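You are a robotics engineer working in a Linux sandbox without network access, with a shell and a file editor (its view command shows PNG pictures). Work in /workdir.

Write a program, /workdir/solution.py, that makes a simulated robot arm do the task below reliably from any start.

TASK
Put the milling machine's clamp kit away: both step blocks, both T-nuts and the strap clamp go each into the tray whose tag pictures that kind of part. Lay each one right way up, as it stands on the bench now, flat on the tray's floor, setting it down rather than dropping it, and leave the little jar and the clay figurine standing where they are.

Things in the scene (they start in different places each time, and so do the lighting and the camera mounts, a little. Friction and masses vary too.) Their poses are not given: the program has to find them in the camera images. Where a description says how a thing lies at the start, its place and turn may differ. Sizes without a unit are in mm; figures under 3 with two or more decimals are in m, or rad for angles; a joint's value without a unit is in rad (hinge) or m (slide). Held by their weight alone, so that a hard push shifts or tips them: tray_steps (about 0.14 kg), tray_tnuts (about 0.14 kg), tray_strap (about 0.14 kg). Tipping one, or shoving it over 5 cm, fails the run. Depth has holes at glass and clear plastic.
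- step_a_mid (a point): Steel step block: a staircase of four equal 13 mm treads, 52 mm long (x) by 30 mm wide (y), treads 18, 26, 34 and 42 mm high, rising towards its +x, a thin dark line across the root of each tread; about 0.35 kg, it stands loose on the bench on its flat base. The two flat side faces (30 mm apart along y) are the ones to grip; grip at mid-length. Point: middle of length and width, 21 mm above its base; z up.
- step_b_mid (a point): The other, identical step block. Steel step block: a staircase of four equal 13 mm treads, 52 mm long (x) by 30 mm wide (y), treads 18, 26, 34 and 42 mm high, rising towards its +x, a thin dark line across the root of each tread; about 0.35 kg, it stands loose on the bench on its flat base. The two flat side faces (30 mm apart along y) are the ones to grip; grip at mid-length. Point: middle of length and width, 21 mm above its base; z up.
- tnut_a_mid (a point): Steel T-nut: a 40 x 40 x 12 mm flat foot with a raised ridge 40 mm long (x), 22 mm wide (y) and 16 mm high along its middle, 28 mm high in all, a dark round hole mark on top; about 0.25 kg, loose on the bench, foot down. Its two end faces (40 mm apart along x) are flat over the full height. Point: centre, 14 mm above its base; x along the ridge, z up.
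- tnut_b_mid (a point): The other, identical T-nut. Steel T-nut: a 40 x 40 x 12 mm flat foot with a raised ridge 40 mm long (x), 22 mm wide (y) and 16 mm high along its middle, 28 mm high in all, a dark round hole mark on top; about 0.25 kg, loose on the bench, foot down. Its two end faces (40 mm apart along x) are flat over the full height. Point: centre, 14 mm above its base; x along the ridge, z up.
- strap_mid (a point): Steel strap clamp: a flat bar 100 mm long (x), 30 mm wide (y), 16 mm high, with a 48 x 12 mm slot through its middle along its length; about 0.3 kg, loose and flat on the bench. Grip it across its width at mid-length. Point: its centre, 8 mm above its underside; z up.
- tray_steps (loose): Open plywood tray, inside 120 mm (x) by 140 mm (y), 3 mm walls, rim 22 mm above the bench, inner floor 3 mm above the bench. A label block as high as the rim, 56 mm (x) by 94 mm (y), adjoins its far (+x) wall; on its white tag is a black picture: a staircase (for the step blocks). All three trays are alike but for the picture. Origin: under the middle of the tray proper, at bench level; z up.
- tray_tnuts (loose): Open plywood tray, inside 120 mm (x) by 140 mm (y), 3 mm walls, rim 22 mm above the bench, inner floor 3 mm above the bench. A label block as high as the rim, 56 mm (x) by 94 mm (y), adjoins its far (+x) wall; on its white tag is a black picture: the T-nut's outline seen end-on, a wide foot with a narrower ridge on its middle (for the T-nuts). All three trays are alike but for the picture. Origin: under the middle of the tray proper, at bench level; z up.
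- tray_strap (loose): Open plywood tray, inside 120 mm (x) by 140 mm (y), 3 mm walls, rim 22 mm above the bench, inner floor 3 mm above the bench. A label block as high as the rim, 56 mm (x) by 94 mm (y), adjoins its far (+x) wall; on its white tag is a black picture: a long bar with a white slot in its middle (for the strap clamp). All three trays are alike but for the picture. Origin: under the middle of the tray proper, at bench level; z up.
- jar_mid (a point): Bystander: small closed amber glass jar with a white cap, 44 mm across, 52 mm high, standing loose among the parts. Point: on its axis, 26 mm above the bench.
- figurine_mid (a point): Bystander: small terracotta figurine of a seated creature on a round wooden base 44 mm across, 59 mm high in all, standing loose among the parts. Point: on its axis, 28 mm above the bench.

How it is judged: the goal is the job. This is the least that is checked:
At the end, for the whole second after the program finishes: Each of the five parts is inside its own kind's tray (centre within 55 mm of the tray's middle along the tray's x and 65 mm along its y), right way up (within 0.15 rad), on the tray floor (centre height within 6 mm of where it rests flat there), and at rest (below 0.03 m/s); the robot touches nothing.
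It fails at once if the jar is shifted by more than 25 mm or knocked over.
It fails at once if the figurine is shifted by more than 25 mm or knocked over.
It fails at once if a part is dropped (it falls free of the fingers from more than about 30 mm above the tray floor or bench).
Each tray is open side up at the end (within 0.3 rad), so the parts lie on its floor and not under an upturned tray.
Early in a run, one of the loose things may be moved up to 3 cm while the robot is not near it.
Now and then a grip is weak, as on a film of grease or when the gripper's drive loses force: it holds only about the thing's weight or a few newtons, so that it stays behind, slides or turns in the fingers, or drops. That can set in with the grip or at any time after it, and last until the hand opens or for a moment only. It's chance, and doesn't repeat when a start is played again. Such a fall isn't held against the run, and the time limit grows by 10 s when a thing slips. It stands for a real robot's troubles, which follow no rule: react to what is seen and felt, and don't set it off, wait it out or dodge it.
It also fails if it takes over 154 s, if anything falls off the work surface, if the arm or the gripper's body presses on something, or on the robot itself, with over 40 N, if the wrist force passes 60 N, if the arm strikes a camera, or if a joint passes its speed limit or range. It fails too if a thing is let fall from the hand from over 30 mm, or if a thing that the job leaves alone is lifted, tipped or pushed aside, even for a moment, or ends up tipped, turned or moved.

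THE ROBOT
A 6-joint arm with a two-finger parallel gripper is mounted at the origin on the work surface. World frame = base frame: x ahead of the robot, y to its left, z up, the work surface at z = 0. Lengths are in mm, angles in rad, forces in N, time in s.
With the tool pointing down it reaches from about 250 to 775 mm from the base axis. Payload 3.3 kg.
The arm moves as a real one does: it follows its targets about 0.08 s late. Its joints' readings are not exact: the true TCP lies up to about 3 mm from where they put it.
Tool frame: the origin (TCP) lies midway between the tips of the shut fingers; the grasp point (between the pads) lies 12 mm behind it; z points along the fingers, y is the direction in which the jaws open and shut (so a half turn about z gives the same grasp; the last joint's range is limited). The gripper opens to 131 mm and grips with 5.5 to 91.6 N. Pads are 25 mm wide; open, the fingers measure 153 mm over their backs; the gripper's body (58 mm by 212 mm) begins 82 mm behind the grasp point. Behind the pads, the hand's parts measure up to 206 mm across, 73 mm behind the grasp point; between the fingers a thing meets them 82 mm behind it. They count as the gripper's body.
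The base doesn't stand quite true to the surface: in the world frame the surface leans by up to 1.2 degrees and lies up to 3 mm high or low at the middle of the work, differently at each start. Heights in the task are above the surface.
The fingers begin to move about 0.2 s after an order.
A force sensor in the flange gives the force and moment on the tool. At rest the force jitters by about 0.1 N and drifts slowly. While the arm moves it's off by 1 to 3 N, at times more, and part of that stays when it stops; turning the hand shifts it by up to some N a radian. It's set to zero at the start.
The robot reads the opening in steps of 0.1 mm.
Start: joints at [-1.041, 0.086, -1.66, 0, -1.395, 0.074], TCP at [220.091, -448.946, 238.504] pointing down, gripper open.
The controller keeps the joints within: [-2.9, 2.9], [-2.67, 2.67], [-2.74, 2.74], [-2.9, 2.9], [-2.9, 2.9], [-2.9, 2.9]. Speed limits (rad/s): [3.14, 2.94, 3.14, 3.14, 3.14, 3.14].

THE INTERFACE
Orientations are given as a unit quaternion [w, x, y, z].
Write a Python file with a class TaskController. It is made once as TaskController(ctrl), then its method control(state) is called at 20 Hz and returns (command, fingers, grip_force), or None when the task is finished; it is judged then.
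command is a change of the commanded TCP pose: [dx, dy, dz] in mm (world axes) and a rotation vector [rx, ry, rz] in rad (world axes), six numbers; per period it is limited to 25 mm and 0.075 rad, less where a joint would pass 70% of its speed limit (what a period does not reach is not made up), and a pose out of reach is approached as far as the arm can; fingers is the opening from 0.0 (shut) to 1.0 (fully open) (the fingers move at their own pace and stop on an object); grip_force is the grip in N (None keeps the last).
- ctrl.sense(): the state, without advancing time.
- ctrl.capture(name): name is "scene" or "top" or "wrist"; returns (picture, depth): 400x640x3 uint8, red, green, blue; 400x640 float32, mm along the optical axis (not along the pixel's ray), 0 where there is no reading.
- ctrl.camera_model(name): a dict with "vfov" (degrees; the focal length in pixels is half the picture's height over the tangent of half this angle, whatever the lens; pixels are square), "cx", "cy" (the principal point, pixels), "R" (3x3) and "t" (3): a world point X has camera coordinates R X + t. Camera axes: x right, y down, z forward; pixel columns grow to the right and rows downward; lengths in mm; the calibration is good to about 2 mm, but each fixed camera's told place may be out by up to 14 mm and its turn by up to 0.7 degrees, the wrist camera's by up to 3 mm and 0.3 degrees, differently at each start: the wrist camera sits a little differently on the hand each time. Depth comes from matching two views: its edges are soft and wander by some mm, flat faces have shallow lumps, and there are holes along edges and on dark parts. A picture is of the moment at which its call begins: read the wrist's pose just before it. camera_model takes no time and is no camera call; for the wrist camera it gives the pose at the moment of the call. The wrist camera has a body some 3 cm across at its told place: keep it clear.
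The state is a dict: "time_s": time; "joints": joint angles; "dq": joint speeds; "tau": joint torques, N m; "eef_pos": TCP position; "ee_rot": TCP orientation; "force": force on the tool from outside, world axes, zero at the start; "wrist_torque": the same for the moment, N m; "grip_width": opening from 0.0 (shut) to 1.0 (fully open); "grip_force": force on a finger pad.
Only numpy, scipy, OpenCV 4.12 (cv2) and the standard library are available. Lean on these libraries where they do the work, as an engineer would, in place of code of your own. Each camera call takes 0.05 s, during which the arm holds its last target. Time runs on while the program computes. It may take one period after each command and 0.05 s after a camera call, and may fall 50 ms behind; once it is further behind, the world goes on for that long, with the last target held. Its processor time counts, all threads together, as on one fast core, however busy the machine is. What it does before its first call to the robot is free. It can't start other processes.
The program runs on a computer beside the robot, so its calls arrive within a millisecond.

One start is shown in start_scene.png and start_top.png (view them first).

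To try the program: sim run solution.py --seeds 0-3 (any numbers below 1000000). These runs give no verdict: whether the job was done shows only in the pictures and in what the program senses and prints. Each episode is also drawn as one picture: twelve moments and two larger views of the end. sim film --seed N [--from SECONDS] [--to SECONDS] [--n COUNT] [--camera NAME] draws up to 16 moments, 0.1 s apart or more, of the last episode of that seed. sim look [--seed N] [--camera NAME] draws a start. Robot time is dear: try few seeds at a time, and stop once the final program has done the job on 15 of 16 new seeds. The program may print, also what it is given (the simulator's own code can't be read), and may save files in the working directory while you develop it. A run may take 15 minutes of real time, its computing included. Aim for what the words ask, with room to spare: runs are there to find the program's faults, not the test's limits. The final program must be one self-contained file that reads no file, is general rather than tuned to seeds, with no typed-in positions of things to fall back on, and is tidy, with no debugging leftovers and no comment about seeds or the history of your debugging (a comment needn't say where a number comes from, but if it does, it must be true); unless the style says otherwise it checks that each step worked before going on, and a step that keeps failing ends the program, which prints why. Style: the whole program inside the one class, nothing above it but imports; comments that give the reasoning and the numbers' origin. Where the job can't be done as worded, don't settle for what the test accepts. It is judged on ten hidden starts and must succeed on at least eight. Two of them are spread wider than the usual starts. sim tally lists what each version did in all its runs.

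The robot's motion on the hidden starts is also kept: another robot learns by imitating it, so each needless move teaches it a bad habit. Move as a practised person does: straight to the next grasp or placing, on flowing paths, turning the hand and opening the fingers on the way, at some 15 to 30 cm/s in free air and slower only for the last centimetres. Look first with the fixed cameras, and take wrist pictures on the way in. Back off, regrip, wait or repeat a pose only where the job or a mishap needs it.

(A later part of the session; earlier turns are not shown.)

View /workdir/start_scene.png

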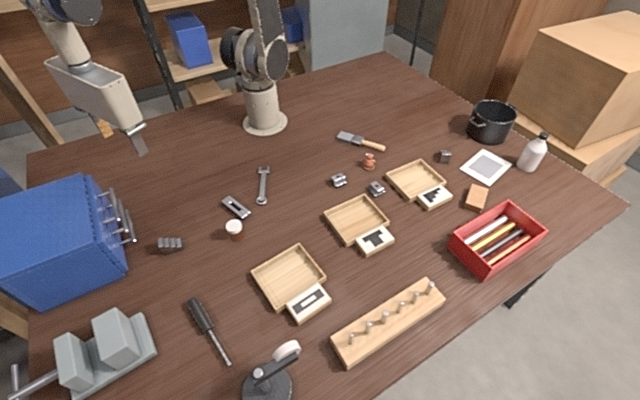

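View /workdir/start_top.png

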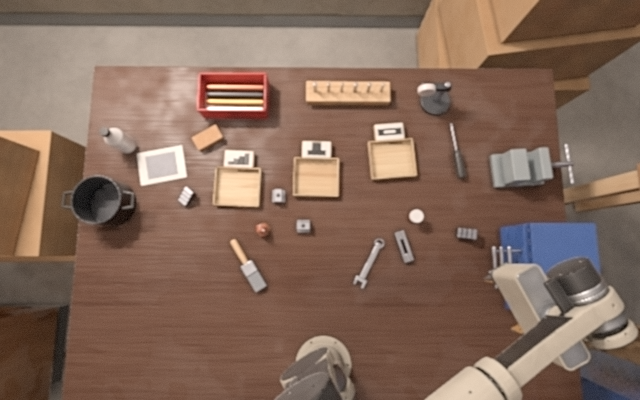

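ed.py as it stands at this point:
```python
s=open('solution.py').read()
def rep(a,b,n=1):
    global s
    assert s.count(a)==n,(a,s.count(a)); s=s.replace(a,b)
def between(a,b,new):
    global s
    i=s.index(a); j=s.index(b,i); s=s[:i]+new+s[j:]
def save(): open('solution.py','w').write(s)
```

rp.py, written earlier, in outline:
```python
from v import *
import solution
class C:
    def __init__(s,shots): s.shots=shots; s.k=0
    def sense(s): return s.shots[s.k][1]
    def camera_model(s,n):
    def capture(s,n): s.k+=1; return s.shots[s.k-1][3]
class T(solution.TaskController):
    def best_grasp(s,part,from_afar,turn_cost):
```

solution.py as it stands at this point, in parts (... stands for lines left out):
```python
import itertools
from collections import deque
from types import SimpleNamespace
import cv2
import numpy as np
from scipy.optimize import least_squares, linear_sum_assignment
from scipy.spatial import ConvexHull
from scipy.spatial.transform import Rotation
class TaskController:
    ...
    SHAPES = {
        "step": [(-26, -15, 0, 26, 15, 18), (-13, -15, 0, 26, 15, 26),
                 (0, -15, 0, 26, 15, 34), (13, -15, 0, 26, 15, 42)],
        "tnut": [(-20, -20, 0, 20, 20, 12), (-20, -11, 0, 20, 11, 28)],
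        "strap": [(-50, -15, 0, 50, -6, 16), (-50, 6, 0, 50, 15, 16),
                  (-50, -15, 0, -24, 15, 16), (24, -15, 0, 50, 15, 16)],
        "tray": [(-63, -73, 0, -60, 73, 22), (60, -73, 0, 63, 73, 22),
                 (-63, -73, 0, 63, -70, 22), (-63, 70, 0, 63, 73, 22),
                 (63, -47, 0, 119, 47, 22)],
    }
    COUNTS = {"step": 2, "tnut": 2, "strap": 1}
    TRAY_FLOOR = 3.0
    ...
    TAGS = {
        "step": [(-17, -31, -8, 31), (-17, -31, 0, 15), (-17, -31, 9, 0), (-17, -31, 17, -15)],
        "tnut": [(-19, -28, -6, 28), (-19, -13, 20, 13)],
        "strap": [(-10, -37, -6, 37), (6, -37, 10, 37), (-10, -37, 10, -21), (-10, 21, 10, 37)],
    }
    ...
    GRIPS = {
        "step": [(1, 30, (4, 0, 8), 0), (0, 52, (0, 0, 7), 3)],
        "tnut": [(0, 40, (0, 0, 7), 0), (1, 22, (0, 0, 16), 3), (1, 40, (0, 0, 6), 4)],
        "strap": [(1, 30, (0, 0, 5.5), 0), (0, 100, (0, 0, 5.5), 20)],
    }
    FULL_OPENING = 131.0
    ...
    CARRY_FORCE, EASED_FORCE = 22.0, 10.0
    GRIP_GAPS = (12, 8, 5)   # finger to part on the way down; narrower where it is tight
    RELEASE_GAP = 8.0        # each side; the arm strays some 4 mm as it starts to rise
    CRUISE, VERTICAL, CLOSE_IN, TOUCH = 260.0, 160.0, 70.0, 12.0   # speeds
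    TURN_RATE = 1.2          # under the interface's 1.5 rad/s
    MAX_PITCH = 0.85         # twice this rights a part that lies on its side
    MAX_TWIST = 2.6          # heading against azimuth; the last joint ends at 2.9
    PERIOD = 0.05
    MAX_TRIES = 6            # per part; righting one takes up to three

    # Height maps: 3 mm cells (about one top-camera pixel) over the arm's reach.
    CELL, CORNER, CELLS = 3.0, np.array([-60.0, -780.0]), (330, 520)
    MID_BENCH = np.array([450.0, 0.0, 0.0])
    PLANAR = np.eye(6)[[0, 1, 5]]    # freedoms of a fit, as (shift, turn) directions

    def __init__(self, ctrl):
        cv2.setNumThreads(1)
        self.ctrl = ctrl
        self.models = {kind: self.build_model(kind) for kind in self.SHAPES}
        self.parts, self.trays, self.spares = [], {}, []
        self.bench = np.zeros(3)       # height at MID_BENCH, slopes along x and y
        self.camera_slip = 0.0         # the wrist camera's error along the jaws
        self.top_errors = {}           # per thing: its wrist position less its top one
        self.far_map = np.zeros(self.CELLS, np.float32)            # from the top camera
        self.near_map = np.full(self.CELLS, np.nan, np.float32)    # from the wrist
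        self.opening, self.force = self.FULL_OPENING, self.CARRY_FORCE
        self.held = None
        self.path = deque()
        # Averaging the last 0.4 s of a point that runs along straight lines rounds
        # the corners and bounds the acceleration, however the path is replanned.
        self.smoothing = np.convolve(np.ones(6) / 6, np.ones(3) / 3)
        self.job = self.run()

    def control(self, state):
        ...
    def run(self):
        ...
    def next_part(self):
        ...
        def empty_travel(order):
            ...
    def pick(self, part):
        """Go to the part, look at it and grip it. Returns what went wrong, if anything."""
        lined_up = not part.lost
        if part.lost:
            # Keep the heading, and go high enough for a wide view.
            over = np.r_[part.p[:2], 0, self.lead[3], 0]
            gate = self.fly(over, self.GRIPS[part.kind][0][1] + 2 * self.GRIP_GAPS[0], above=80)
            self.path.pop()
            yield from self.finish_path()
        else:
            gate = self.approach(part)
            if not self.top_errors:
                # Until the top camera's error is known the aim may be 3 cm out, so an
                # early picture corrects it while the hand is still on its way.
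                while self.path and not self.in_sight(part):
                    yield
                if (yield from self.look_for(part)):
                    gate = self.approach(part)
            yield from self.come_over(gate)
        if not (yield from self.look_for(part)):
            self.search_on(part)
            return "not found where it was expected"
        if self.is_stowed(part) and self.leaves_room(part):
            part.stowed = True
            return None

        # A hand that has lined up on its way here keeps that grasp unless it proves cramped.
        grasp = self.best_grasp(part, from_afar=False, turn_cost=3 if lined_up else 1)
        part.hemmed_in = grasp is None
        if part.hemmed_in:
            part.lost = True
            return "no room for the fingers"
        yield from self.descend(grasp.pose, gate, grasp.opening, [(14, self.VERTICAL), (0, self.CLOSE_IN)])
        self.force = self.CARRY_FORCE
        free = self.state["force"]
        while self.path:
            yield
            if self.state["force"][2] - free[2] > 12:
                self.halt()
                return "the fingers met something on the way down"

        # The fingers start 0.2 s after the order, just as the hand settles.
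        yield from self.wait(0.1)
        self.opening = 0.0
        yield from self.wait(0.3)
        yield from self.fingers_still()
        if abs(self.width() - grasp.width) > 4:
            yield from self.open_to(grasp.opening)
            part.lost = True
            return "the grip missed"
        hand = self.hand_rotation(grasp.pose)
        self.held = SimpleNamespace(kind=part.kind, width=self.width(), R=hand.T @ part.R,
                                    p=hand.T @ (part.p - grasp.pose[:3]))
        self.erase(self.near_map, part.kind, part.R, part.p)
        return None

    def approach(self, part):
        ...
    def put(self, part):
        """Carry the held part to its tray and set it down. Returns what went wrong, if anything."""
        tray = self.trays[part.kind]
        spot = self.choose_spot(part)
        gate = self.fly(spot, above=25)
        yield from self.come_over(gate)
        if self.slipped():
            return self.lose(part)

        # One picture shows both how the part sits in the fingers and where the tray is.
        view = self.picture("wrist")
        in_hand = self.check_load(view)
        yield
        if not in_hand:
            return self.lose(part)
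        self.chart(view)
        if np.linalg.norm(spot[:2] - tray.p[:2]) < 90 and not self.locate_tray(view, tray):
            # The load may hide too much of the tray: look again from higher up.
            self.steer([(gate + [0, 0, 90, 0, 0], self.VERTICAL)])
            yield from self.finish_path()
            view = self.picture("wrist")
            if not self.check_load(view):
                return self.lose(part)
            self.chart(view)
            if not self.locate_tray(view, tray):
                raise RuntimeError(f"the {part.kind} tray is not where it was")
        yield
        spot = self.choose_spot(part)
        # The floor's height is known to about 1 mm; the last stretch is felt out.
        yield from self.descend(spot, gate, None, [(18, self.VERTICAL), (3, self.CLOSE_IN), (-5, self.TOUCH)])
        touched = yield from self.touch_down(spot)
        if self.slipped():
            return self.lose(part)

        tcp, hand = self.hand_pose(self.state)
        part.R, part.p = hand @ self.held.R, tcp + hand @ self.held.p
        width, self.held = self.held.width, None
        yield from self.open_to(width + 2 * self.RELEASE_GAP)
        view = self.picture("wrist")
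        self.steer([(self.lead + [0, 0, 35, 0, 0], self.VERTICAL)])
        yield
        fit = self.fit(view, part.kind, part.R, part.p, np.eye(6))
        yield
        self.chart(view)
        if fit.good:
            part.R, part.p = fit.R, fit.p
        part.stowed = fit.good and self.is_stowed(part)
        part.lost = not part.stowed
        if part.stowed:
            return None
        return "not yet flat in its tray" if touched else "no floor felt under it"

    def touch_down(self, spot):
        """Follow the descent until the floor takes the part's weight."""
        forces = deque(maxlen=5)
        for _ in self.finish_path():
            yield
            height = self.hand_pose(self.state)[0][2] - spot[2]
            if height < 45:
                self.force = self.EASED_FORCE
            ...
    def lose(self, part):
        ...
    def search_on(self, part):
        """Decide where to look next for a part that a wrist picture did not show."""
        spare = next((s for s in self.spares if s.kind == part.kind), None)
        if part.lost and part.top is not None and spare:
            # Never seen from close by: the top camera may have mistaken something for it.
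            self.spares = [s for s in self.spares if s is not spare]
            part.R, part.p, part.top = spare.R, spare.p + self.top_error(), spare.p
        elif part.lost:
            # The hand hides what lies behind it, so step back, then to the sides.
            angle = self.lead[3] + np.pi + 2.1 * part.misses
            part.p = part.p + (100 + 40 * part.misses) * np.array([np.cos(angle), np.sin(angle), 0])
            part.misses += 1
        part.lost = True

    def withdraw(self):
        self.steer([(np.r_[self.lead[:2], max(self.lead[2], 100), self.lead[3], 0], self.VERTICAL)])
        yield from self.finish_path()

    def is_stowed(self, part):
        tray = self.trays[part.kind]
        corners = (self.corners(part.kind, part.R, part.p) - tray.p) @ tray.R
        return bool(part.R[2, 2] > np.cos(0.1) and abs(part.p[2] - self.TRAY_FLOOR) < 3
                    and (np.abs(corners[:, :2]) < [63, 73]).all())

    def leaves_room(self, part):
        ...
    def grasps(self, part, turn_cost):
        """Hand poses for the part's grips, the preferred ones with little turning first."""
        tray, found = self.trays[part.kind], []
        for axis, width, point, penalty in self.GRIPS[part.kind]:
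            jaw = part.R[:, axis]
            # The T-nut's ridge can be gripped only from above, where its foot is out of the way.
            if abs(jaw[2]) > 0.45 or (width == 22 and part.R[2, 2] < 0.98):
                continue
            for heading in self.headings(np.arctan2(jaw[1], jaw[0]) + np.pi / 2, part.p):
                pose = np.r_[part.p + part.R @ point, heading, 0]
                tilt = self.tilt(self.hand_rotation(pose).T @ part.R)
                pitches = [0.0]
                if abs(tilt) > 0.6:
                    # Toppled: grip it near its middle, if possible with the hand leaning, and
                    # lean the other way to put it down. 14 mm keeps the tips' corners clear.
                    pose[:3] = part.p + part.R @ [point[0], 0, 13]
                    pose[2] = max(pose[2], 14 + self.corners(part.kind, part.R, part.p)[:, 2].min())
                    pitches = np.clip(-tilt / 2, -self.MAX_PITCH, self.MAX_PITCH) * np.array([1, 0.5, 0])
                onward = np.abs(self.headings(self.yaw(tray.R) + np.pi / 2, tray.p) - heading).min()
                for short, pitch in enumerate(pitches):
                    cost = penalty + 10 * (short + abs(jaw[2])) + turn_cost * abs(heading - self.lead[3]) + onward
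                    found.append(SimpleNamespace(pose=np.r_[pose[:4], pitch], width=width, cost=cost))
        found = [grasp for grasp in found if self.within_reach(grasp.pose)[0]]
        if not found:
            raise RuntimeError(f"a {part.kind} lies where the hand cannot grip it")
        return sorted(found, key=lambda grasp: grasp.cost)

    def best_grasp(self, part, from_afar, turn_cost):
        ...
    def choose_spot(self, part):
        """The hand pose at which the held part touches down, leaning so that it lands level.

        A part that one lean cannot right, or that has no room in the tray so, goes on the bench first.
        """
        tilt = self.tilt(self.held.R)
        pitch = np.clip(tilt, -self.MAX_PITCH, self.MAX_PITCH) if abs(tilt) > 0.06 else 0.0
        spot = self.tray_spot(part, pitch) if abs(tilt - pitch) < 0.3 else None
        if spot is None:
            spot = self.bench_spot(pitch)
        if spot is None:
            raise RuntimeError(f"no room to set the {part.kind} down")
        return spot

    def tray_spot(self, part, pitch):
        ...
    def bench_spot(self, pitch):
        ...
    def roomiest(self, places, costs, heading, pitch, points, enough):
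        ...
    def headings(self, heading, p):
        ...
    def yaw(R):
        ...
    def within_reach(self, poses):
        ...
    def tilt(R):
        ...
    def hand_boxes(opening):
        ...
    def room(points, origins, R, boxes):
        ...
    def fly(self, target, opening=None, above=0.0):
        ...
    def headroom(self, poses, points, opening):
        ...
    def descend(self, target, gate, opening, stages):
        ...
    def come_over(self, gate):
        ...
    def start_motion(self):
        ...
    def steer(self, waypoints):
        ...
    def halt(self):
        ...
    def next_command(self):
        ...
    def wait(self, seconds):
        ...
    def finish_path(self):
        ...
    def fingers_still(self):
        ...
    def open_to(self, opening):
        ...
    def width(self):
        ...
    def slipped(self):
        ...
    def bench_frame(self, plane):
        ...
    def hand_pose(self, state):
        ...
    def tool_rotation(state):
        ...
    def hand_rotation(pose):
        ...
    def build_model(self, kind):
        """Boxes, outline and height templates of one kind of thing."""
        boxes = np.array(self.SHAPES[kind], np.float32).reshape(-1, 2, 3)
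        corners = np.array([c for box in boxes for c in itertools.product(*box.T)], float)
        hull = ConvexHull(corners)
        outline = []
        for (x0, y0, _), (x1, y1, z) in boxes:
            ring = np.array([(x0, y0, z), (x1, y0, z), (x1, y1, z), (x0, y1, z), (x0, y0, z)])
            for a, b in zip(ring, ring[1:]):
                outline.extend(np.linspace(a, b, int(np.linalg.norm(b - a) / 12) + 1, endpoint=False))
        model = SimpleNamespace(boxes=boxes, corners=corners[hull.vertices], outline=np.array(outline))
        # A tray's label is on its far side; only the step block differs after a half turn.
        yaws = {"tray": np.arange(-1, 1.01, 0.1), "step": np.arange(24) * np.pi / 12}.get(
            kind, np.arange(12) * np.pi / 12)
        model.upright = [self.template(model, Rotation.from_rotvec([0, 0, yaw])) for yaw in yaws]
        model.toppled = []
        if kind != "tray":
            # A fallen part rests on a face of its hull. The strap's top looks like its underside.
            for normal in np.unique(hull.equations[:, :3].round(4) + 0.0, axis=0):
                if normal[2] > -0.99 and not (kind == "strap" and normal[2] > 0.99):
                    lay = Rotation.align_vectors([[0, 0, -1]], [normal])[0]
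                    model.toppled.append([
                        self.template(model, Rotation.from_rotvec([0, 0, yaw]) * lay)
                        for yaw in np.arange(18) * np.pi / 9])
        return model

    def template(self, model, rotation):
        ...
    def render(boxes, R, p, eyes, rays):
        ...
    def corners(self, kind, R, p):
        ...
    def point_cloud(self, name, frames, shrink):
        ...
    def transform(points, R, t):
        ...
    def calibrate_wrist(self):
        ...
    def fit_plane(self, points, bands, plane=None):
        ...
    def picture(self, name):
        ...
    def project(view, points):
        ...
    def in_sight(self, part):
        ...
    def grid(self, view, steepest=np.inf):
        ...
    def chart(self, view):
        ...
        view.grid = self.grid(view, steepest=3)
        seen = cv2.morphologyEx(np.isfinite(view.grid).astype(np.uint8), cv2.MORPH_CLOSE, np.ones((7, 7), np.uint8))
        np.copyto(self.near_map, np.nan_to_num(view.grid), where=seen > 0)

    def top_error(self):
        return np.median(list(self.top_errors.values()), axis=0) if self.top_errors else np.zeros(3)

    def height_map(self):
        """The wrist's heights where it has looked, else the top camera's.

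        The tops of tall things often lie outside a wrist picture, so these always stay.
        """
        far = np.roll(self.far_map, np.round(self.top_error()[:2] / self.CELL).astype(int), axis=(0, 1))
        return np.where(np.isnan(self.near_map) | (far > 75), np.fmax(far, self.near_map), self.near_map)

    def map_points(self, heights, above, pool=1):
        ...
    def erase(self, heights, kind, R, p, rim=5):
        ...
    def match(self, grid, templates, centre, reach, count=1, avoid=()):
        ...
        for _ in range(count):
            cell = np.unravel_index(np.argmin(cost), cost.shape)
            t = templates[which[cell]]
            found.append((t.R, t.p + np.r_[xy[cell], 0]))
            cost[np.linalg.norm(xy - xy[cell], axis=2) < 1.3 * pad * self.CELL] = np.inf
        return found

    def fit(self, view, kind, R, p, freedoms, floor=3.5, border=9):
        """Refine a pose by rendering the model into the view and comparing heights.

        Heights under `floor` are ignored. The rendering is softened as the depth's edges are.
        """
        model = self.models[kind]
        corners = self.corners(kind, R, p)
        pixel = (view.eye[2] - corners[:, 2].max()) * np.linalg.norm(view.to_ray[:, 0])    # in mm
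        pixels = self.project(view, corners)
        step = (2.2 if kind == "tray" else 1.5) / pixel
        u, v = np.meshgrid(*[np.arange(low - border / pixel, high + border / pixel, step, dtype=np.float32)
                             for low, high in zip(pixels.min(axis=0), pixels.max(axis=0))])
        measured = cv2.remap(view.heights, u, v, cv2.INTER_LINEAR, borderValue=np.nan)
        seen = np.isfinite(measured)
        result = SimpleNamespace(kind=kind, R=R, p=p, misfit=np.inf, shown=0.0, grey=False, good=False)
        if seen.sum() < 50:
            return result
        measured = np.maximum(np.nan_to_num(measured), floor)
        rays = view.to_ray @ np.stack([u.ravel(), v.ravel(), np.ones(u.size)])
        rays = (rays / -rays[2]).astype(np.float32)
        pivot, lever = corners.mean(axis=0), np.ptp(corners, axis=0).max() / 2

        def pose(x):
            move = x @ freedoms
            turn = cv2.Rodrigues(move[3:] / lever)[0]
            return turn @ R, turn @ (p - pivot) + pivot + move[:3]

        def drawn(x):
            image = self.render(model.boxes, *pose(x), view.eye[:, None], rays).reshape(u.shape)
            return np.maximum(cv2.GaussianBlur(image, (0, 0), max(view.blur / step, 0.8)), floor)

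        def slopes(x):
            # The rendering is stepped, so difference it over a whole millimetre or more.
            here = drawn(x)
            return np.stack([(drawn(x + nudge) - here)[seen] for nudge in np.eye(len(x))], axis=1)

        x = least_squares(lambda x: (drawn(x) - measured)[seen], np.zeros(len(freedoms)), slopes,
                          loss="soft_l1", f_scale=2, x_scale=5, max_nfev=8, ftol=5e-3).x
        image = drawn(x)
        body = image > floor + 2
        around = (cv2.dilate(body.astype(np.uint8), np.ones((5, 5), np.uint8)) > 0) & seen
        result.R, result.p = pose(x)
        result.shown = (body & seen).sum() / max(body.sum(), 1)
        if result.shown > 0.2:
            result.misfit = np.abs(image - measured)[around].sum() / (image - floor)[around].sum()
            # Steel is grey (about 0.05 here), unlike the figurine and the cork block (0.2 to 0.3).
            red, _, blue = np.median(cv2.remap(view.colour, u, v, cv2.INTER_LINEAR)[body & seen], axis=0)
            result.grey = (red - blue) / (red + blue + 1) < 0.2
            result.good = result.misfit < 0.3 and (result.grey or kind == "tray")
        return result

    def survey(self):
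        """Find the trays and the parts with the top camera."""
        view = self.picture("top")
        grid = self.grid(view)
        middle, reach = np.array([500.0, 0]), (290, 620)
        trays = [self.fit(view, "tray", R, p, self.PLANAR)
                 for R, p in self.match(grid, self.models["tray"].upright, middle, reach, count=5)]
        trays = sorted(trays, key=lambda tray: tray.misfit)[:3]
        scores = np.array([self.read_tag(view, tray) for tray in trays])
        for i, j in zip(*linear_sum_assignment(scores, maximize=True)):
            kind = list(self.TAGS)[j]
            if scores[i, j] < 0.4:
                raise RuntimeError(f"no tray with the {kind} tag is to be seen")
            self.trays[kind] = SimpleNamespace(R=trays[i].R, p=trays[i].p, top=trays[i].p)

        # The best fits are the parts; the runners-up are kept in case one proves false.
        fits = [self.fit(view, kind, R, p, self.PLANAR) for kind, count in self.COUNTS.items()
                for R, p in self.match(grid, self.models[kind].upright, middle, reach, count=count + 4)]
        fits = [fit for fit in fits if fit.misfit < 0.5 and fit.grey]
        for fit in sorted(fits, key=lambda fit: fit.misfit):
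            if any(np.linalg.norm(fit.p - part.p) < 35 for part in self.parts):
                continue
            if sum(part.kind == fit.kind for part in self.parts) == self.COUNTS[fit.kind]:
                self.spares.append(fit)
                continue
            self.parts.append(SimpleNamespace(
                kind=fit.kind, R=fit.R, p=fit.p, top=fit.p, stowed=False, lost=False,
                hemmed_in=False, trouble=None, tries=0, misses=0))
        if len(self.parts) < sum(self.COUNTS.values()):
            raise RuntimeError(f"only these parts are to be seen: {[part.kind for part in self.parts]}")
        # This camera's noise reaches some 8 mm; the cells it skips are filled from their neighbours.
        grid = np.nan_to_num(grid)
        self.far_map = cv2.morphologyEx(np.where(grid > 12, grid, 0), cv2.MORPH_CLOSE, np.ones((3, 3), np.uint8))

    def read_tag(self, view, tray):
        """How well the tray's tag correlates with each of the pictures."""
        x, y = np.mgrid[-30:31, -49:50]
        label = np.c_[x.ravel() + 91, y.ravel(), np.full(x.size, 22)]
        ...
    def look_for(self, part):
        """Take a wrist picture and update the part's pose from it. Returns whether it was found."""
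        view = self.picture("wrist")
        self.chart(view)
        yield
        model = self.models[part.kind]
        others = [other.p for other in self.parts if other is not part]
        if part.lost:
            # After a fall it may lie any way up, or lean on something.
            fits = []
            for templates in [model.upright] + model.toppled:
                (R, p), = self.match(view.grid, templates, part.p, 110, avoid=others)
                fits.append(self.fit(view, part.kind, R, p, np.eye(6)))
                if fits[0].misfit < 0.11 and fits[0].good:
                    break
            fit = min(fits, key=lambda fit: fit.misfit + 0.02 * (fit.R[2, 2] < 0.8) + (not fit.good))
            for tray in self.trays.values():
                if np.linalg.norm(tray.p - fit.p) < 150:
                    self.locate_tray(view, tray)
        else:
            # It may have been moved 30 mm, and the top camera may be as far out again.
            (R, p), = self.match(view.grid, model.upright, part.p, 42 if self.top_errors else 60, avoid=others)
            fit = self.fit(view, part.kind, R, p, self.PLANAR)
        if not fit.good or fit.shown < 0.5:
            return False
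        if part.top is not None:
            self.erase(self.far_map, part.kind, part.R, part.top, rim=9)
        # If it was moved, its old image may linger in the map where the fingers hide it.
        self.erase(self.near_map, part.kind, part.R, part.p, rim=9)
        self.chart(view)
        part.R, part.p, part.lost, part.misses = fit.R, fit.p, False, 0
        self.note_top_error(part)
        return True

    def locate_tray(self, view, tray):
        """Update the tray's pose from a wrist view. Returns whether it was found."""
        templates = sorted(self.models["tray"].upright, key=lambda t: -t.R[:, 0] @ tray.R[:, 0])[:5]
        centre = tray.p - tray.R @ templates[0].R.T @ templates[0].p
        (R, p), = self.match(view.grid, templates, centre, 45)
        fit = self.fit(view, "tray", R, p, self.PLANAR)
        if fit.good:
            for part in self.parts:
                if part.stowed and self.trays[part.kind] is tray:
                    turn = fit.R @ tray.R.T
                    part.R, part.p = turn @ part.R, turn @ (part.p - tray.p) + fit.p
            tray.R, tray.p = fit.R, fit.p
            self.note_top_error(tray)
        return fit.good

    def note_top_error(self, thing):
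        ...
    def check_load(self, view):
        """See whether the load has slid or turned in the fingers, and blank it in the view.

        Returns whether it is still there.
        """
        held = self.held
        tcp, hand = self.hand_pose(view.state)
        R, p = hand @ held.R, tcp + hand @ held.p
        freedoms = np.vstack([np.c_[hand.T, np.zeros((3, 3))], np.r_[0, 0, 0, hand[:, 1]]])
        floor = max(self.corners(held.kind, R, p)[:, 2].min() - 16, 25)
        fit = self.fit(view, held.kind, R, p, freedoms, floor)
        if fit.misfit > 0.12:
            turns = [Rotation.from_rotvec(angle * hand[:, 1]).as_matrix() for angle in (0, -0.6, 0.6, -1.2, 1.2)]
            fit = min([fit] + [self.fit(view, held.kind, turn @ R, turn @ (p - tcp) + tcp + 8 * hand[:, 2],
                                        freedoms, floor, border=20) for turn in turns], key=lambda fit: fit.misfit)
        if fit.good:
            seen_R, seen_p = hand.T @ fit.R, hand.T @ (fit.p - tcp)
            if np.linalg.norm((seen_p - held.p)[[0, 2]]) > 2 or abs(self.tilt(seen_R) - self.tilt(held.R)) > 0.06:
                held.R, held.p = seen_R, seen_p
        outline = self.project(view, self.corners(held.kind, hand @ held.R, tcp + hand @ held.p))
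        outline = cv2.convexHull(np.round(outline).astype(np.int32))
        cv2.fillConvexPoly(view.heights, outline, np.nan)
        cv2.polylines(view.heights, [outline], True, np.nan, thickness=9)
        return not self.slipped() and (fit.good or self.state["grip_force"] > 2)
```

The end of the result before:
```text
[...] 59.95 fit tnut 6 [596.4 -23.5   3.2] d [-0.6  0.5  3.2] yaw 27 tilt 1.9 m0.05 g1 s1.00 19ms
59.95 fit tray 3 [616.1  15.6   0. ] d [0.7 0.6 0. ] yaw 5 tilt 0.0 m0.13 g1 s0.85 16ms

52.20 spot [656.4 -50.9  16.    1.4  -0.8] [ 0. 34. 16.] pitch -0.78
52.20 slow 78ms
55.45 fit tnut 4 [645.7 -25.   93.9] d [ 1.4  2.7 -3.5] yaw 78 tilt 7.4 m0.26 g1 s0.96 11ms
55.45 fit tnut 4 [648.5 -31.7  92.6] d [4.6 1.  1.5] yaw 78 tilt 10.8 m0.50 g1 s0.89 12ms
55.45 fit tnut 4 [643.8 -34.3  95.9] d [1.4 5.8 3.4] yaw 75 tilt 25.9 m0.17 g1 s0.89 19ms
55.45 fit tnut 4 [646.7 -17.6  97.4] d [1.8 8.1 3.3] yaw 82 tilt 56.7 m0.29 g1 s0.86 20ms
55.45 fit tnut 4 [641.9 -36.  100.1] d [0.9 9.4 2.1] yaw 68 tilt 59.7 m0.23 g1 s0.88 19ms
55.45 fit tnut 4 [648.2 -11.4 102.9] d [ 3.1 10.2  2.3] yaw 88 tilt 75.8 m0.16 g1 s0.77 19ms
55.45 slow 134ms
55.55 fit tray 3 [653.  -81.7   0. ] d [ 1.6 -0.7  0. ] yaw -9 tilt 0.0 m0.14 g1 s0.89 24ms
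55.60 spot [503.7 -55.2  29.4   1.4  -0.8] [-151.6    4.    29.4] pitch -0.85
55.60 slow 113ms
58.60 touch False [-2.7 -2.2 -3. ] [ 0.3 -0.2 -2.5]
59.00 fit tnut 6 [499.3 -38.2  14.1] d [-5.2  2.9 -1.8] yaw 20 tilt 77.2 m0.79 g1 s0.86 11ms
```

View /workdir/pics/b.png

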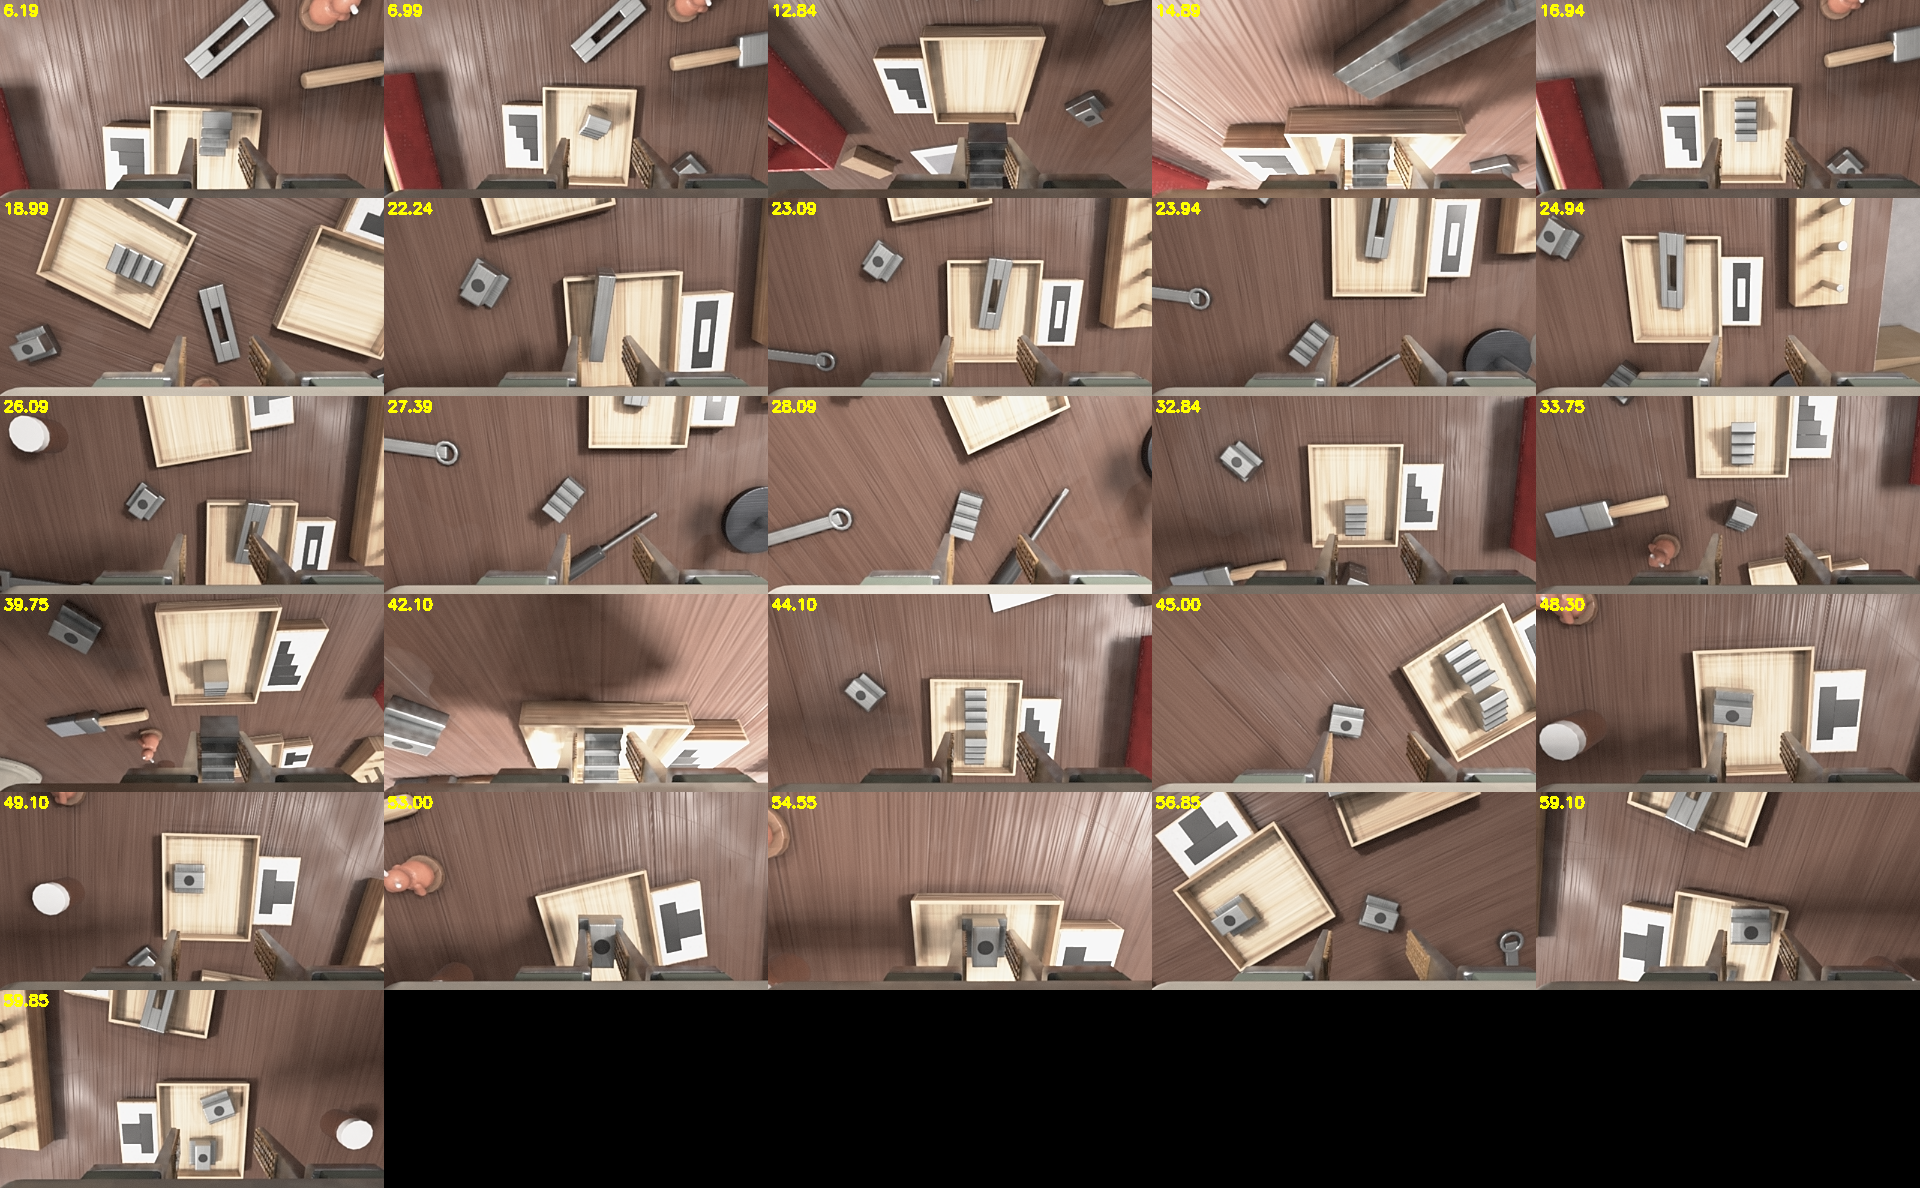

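```bash
cd /workdir; python3 - <<'E'
from ed import *
# fit with known things behind
rep("def fit(self, view, kind, R, p, freedoms, floor=3.5, border=9):","def fit(self, view, kind, R, p, freedoms, floor=3.5, border=9, among=()):")
rep("        Heights under `floor` are ignored. The rendering is softened as the depth's edges are.\n",
"        Heights under `floor` are ignored, and the things it lies `among` are drawn too.\n        The rendering is softened as the depth's edges are. The misfit is the mean\n        difference as a share of the model's height: about 0.1 for the right model.\n")
rep("        pivot, lever = corners.mean","""        behind = np.zeros(u.size, np.float32)
        for thing in among:
            behind = np.maximum(behind, self.render(self.models[thing.kind].boxes, thing.R, thing.p,
                                                    view.eye[:, None], rays))
        pivot, lever = corners.mean""")
rep("""        def drawn(x):
            image = self.render(model.boxes, *pose(x), view.eye[:, None], rays).reshape(u.shape)
            return np.maximum(cv2.GaussianBlur(image, (0, 0), max(view.blur / step, 0.8)), floor)
""","""        def soften(image):
            return np.maximum(cv2.GaussianBlur(image.reshape(u.shape), (0, 0), max(view.blur / step, 0.8)), floor)

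        def drawn(x):
            return soften(np.maximum(behind, self.render(model.boxes, *pose(x), view.eye[:, None], rays)))
""")
rep("""        image = drawn(x)
        body = image > floor + 2
""","""        image = drawn(x)
        rise = image - soften(behind)
        body = rise > 2
""")
rep("/ (image - floor)[around].sum()","/ rise[around].sum()")
rep("self.trays[kind] = SimpleNamespace(R=trays[i].R,","self.trays[kind] = SimpleNamespace(kind=\"tray\", R=trays[i].R,")
rep("hemmed_in=False, trouble=None, tries=0, misses=0))","hemmed_in=False, trouble=None, tries=0, misses=0, glimpse=None))")
rep("""np.ones((3, 3), np.uint8))

    def read_tag""","""np.ones((3, 3), np.uint8))
        self.clutter = self.far_map.copy()
        for thing in self.parts + list(self.trays.values()):
            self.erase(self.clutter, thing.kind, thing.R, thing.p, rim=9)

    def read_tag""")
rep("        self.near_map = np.full","        self.clutter = self.far_map                                # the same, less parts and trays\n        self.near_map = np.full")
rep("""        far = np.roll(self.far_map, np.round(self.top_error()[:2] / self.CELL).astype(int), axis=(0, 1))
""","""        far = self.corrected(self.far_map)
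""")
rep("    def height_map(self):","""    def corrected(self, top_map):
        return np.roll(top_map, np.round(self.top_error()[:2] / self.CELL).astype(int), axis=(0, 1))

    def height_map(self):""")
between("        model = self.models[part.kind]\n        others","        if part.top is not None:\n            self.erase",'''        if part.lost:
            fit = self.find_fallen(view, part)
        else:
            # It may have been moved 30 mm, and the top camera may be as far out again.
            (R, p), = self.match(view.grid, self.models[part.kind].upright, part.p, 42 if self.top_errors else 60,
                                 avoid=[other.p for other in self.parts if other is not part])
            fit = self.fit(view, part.kind, R, p, self.PLANAR)
        if fit is None or not fit.good or fit.shown < 0.5:
            return False
''')
rep("        part.R, part.p, part.lost, part.misses = fit.R, fit.p, False, 0\n","        self.adopt(part, fit)\n        part.lost, part.misses = False, 0\n")
between("    def locate_tray","        if fit.good:\n            for part",'''    def adopt(self, part, fit):
        """A fit's tilt is good to about 0.1 rad, and a part cannot rest at so slight a lean."""
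        flat = fit.R[2, 2] > np.cos(0.14)
        part.R = Rotation.from_rotvec([0, 0, self.yaw(fit.R)]).as_matrix() if flat else fit.R
        part.p = fit.p

    def find_fallen(self, view, part):
        """Fit the part, any way up or leaning, to whatever is new in the view.

        Only what stands above the known things counts, so none of them is taken for it.
        """
        among = [other for other in self.parts if other is not part and not other.lost
                 and np.linalg.norm(other.p - part.p) < 250]
        for tray in self.trays.values():
            if np.linalg.norm(tray.p - part.p) < 250:
                self.locate_tray(view, tray)
                among.append(tray)
        known = self.corrected(self.clutter)
        x, y = self.CORNER[:, None] + self.CELL * np.array(np.nonzero(view.grid > 6))
        eyes = np.stack([x, y, np.full(x.size, 200.0)])
        for thing in among:
            drawn = self.render(self.models[thing.kind].boxes + np.float32([[-2, -2, 0], [2, 2, 0]]),
                                thing.R, thing.p, eyes, np.array([[0], [0], [-1.0]]))
            known[view.grid > 6] = np.maximum(known[view.grid > 6], drawn)
        known = cv2.dilate(known, np.ones((3, 3), np.uint8))
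        new = (view.grid > np.maximum(known + 7, 10)) & (view.grid < 75)
        grid = np.where((known > 0) & ~new, np.float32(np.nan), view.grid)
        new = cv2.morphologyEx(new.astype(np.uint8), cv2.MORPH_CLOSE, np.ones((3, 3), np.uint8))
        new = cv2.morphologyEx(new, cv2.MORPH_OPEN, np.ones((3, 3), np.uint8))
        _, _, stats, middles = cv2.connectedComponentsWithStats(new)
        blobs = self.CORNER + self.CELL * middles[1:][stats[1:, cv2.CC_STAT_AREA] >= 25][:, ::-1]
        part.glimpse = None
        for blob in sorted(blobs, key=lambda blob: np.linalg.norm(blob - part.p[:2]))[:2]:
            near = [thing for thing in among if np.linalg.norm(thing.p[:2] - blob) < 170]
            fits = []
            for templates in [self.models[part.kind].upright] + self.models[part.kind].fallen:
                (R, p), = self.match(grid, templates, blob, 24)
                fits.append(self.fit(view, part.kind, R, p, np.eye(6), among=near))
                if fits[0].good and fits[0].misfit < 0.1:
                    break
            # Upright wins a tie. The best start gets a second round, to settle fully.
            fit = min(fits, key=lambda fit: fit.misfit + 0.03 * (fit.R[2, 2] < 0.8))
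            fit = self.fit(view, part.kind, fit.R, fit.p, np.eye(6), among=near)
            if fit.good and fit.shown > 0.85 and fit.misfit < 0.22:
                return fit
            if part.glimpse is None and fit.grey:
                part.glimpse = np.r_[blob, 0]
        return None

    def locate_tray(self, view, tray):
        """Update the tray's pose from a wrist view. Returns whether it was found."""
        templates = sorted(self.models["tray"].upright, key=lambda t: -t.R[:, 0] @ tray.R[:, 0])[:5]
        centre = tray.p - tray.R @ templates[0].R.T @ templates[0].p
        (R, p), = self.match(view.grid, templates, centre, 45)
        fit = self.fit(view, "tray", R, p, self.PLANAR)
        if fit.misfit > 0.2:
            # Something lying in the tray can mislead the search; it may not have moved at all.
            fit = min(fit, self.fit(view, "tray", tray.R, tray.p, self.PLANAR), key=lambda fit: fit.misfit)
''')
between("        model.toppled = []","        return model\n",'''        model.fallen = []
        if kind != "tray":
            # A fallen part rests on a face of its hull (the strap's top looks like its
            # underside), or leans with one side up on a rim.
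            downs = [normal for normal in np.unique(hull.equations[:, :3].round(4) + 0.0, axis=0)
                     if normal[2] > -0.99 and not (kind == "strap" and normal[2] > 0.99)]
            lean = 0.25 if kind == "strap" else 0.55
            downs += [(lean, 0, -1), (-lean, 0, -1), (0, 0.6, -1), (0, -0.6, -1)]
            for down in downs:
                lay = Rotation.align_vectors([[0, 0, -1]], [down])[0]
                model.fallen.append([self.template(model, Rotation.from_rotvec([0, 0, yaw]) * lay)
                                     for yaw in np.arange(18) * np.pi / 9])
''')
between("        held = self.held\n        tcp, hand = self.hand_pose(view.state)","        outline = self.project(view, self.corners(held.kind, hand @ held.R, tcp",'''        held = self.held
        tcp, hand = self.hand_pose(view.state)
        # Fit in a frame fixed to the hand, z up the fingers, so that a lean makes no difference.
        flip, origin = np.diag([1.0, -1, -1]), np.array([0, 0, 100.0])
        to_hand = flip @ hand.T
        heights = self.transform(view.points, to_hand, origin - to_hand @ tcp)[..., 2]
        local = SimpleNamespace(heights=np.where(np.isnan(view.heights), np.float32(np.nan), heights),
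                                eye=to_hand @ (view.eye - tcp) + origin, to_ray=to_hand @ view.to_ray,
                                colour=view.colour, blur=view.blur)
        R, p = flip @ held.R, flip @ held.p + origin
        freedoms = np.eye(6)[[0, 1, 2, 4]]     # the pads allow a turn about the jaw axis only
        floor = self.corners(held.kind, R, p)[:, 2].min() - 16
        fit = self.fit(local, held.kind, R, p, freedoms, floor)
        if fit.misfit > 0.15:
            for angle in (0, -0.6, 0.6, -1.2, 1.2):
                turn = Rotation.from_rotvec([0, angle, 0]).as_matrix()
                other = self.fit(local, held.kind, turn @ R, turn @ (p - origin) + origin - [0, 0, 8],
                                 freedoms, floor, border=20)
                fit = other if other.misfit < 0.8 * fit.misfit else fit
        if fit.good:
            R, p = flip @ fit.R, flip @ (fit.p - origin)
            if np.linalg.norm((p - held.p)[[0, 2]]) > 2.5 or abs(self.tilt(R) - self.tilt(held.R)) > 0.09:
                held.R, held.p = R, p
''')
rep("if abs(tilt) > 0.06 else 0.0","if abs(tilt) > 0.09 else 0.0")
rep("""        if fit.good:
            part.R, part.p = fit.R, fit.p
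        part.stowed""","""        if fit.good:
            self.adopt(part, fit)
        part.stowed""")
rep("part.R[2, 2] > np.cos(0.1) and","part.R[2, 2] > 0.999 and")
rep("""        self.held = SimpleNamespace(kind=part.kind, width=self.width(), R=hand.T @ part.R,
                                    p=hand.T @ (part.p - grasp.pose[:3]))
""","""        R, p = hand.T @ part.R, hand.T @ (part.p - grasp.pose[:3])
        # The pads square up a part that leaned sideways.
        face = R[:, np.argmax(np.abs(R[1]))]
        square = Rotation.align_vectors([[0, np.sign(face[1]), 0]], [face])[0].as_matrix()
        self.held = SimpleNamespace(kind=part.kind, width=self.width(), R=square @ R, p=square @ p)
""")
rep("abs(jaw[2]) > 0.45 or","abs(jaw[2]) > 0.6 or")
rep("""        if part.hemmed_in:
            part.lost = True
            return""","""        if part.hemmed_in:
            part.stowed = self.is_stowed(part)
            part.lost = not part.stowed
            return""")
rep("""        # The floor's height is known to about 1 mm; the last stretch is felt out.
        yield from self.descend(spot, gate, None, [(18, self.VERTICAL), (3, self.CLOSE_IN), (-5, self.TOUCH)])
""","""        # The floor's height is known to about 1 mm. The last stretch is felt out, as
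        # far down as the fingertips stay clear.
        beyond = np.clip(spot[2] - self.TRAY_FLOOR - 2 - 12.5 * abs(np.sin(spot[4])), 3, 15)
        stages = [(18, self.VERTICAL), (3, self.CLOSE_IN), (-beyond, self.TOUCH)]
        yield from self.descend(spot, gate, None, stages)
""")
between("        spare = next(","    def withdraw",'''        spare = next((s for s in self.spares if s.kind == part.kind), None)
        if not part.lost:
            part.lost = True       # the same place again, from higher up
        elif part.glimpse is not None and np.linalg.norm((part.glimpse - part.p)[:2]) > 25:
            part.p = part.glimpse
        elif part.top is not None and spare:
            # Never seen from close by: the top camera may have mistaken something for it.
            self.spares = [s for s in self.spares if s is not spare]
            part.R, part.p, part.top = spare.R, spare.p + self.top_error(), spare.p
            part.lost = False
        else:
            # The hand hides what lies behind it, so step back, then to the sides.
            angle = self.lead[3] + np.pi + 2.1 * part.misses
            part.p = part.p + (70 + 40 * part.misses) * np.array([np.cos(angle), np.sin(angle), 0])
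            part.misses += 1
        radius = np.hypot(part.p[0], part.p[1])
        part.p = part.p * np.clip(radius, 290, 750) / radius

''')
rep("MAX_TRIES = 6            # per part; righting one takes up to three","MAX_TRIES = 9            # per part; finding and righting a fallen one takes several")
rep("gate = self.fly(spot, above=25)","gate = self.fly(spot, above=22)")
save()
E
cat > off2.py <<'E'
# refit recorded lost-part pictures and in-hand pictures with the new code
from rp import *
import time
log,shots=pickle.load(open('data/r25314.pkl','rb'));c=C(shots);t=solution.TaskController(c);t.state=c.st=log[0][0]
t.calibrate_wrist();t.chart(t.picture('wrist'));t.survey();t.start_motion()
def at(tm):
    c.k=min(range(len(shots)),key=lambda i:abs(shots[i][1]['time_s']-tm));c.st=t.state=shots[c.k][1];v=t.picture('wrist');t.chart(v);return v
def part(k,xy): return min((p for p in t.parts if p.kind==k),key=lambda p:np.linalg.norm(p.p[:2]-xy))
st=part('strap',[0,0]);g=t.look_for(st) if 0 else None
c.k=min(range(len(shots)),key=lambda i:abs(shots[i][1]['time_s']-18.99));c.st=t.state=shots[c.k][1];list(t.look_for(st))
for k,tm,xy in [('strap',23.09,(660,-198)),('strap',23.94,(660,-290)),('strap',24.94,(700,-200)),('strap',26.09,(600,-150)),('strap',27.39,(610,-350)),('step',6.99,(548,270)),('step',33.75,(548,190))]:
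    p=part(k,[400,400]);p.p=np.r_[xy,0.];p.lost=True;v=at(tm);t0=time.time();f=t.find_fallen(v,p)
    print(k,tm,f and (f.p,np.degrees(np.arccos(f.R[2,2])).round(),round(f.misfit,2),f.shown),p.glimpse,time.time()-t0)
E
OMP_NUM_THREADS=1 python3 off2.py
```

```text
strap 23.09 (array([ 683.3, -164. ,   13.4]), np.float64(12.0), np.float32(0.08), np.float64(0.9923195084485407)) None 0.7584140300750732
strap 23.94 None [ 676.8 -197.2    0. ] 1.1344263553619385
strap 24.94 (array([ 684.9, -163.6,   13.5]), np.float64(12.0), np.float32(0.08), np.float64(1.0)) None 0.642174482345581
strap 26.09 None [ 678.6 -158.2    0. ] 0.7031724452972412
strap 27.39 None [ 826.1 -352.1    0. ] 1.3783998489379883
step 6.99 None [492.8 128.4   0. ] 1.5712225437164307
step 33.75 (array([548.4, 182.6,  26.8]), np.float64(90.0), np.float32(0.05), np.float64(0.9845857418111753)) None 0.8862137794494629
```

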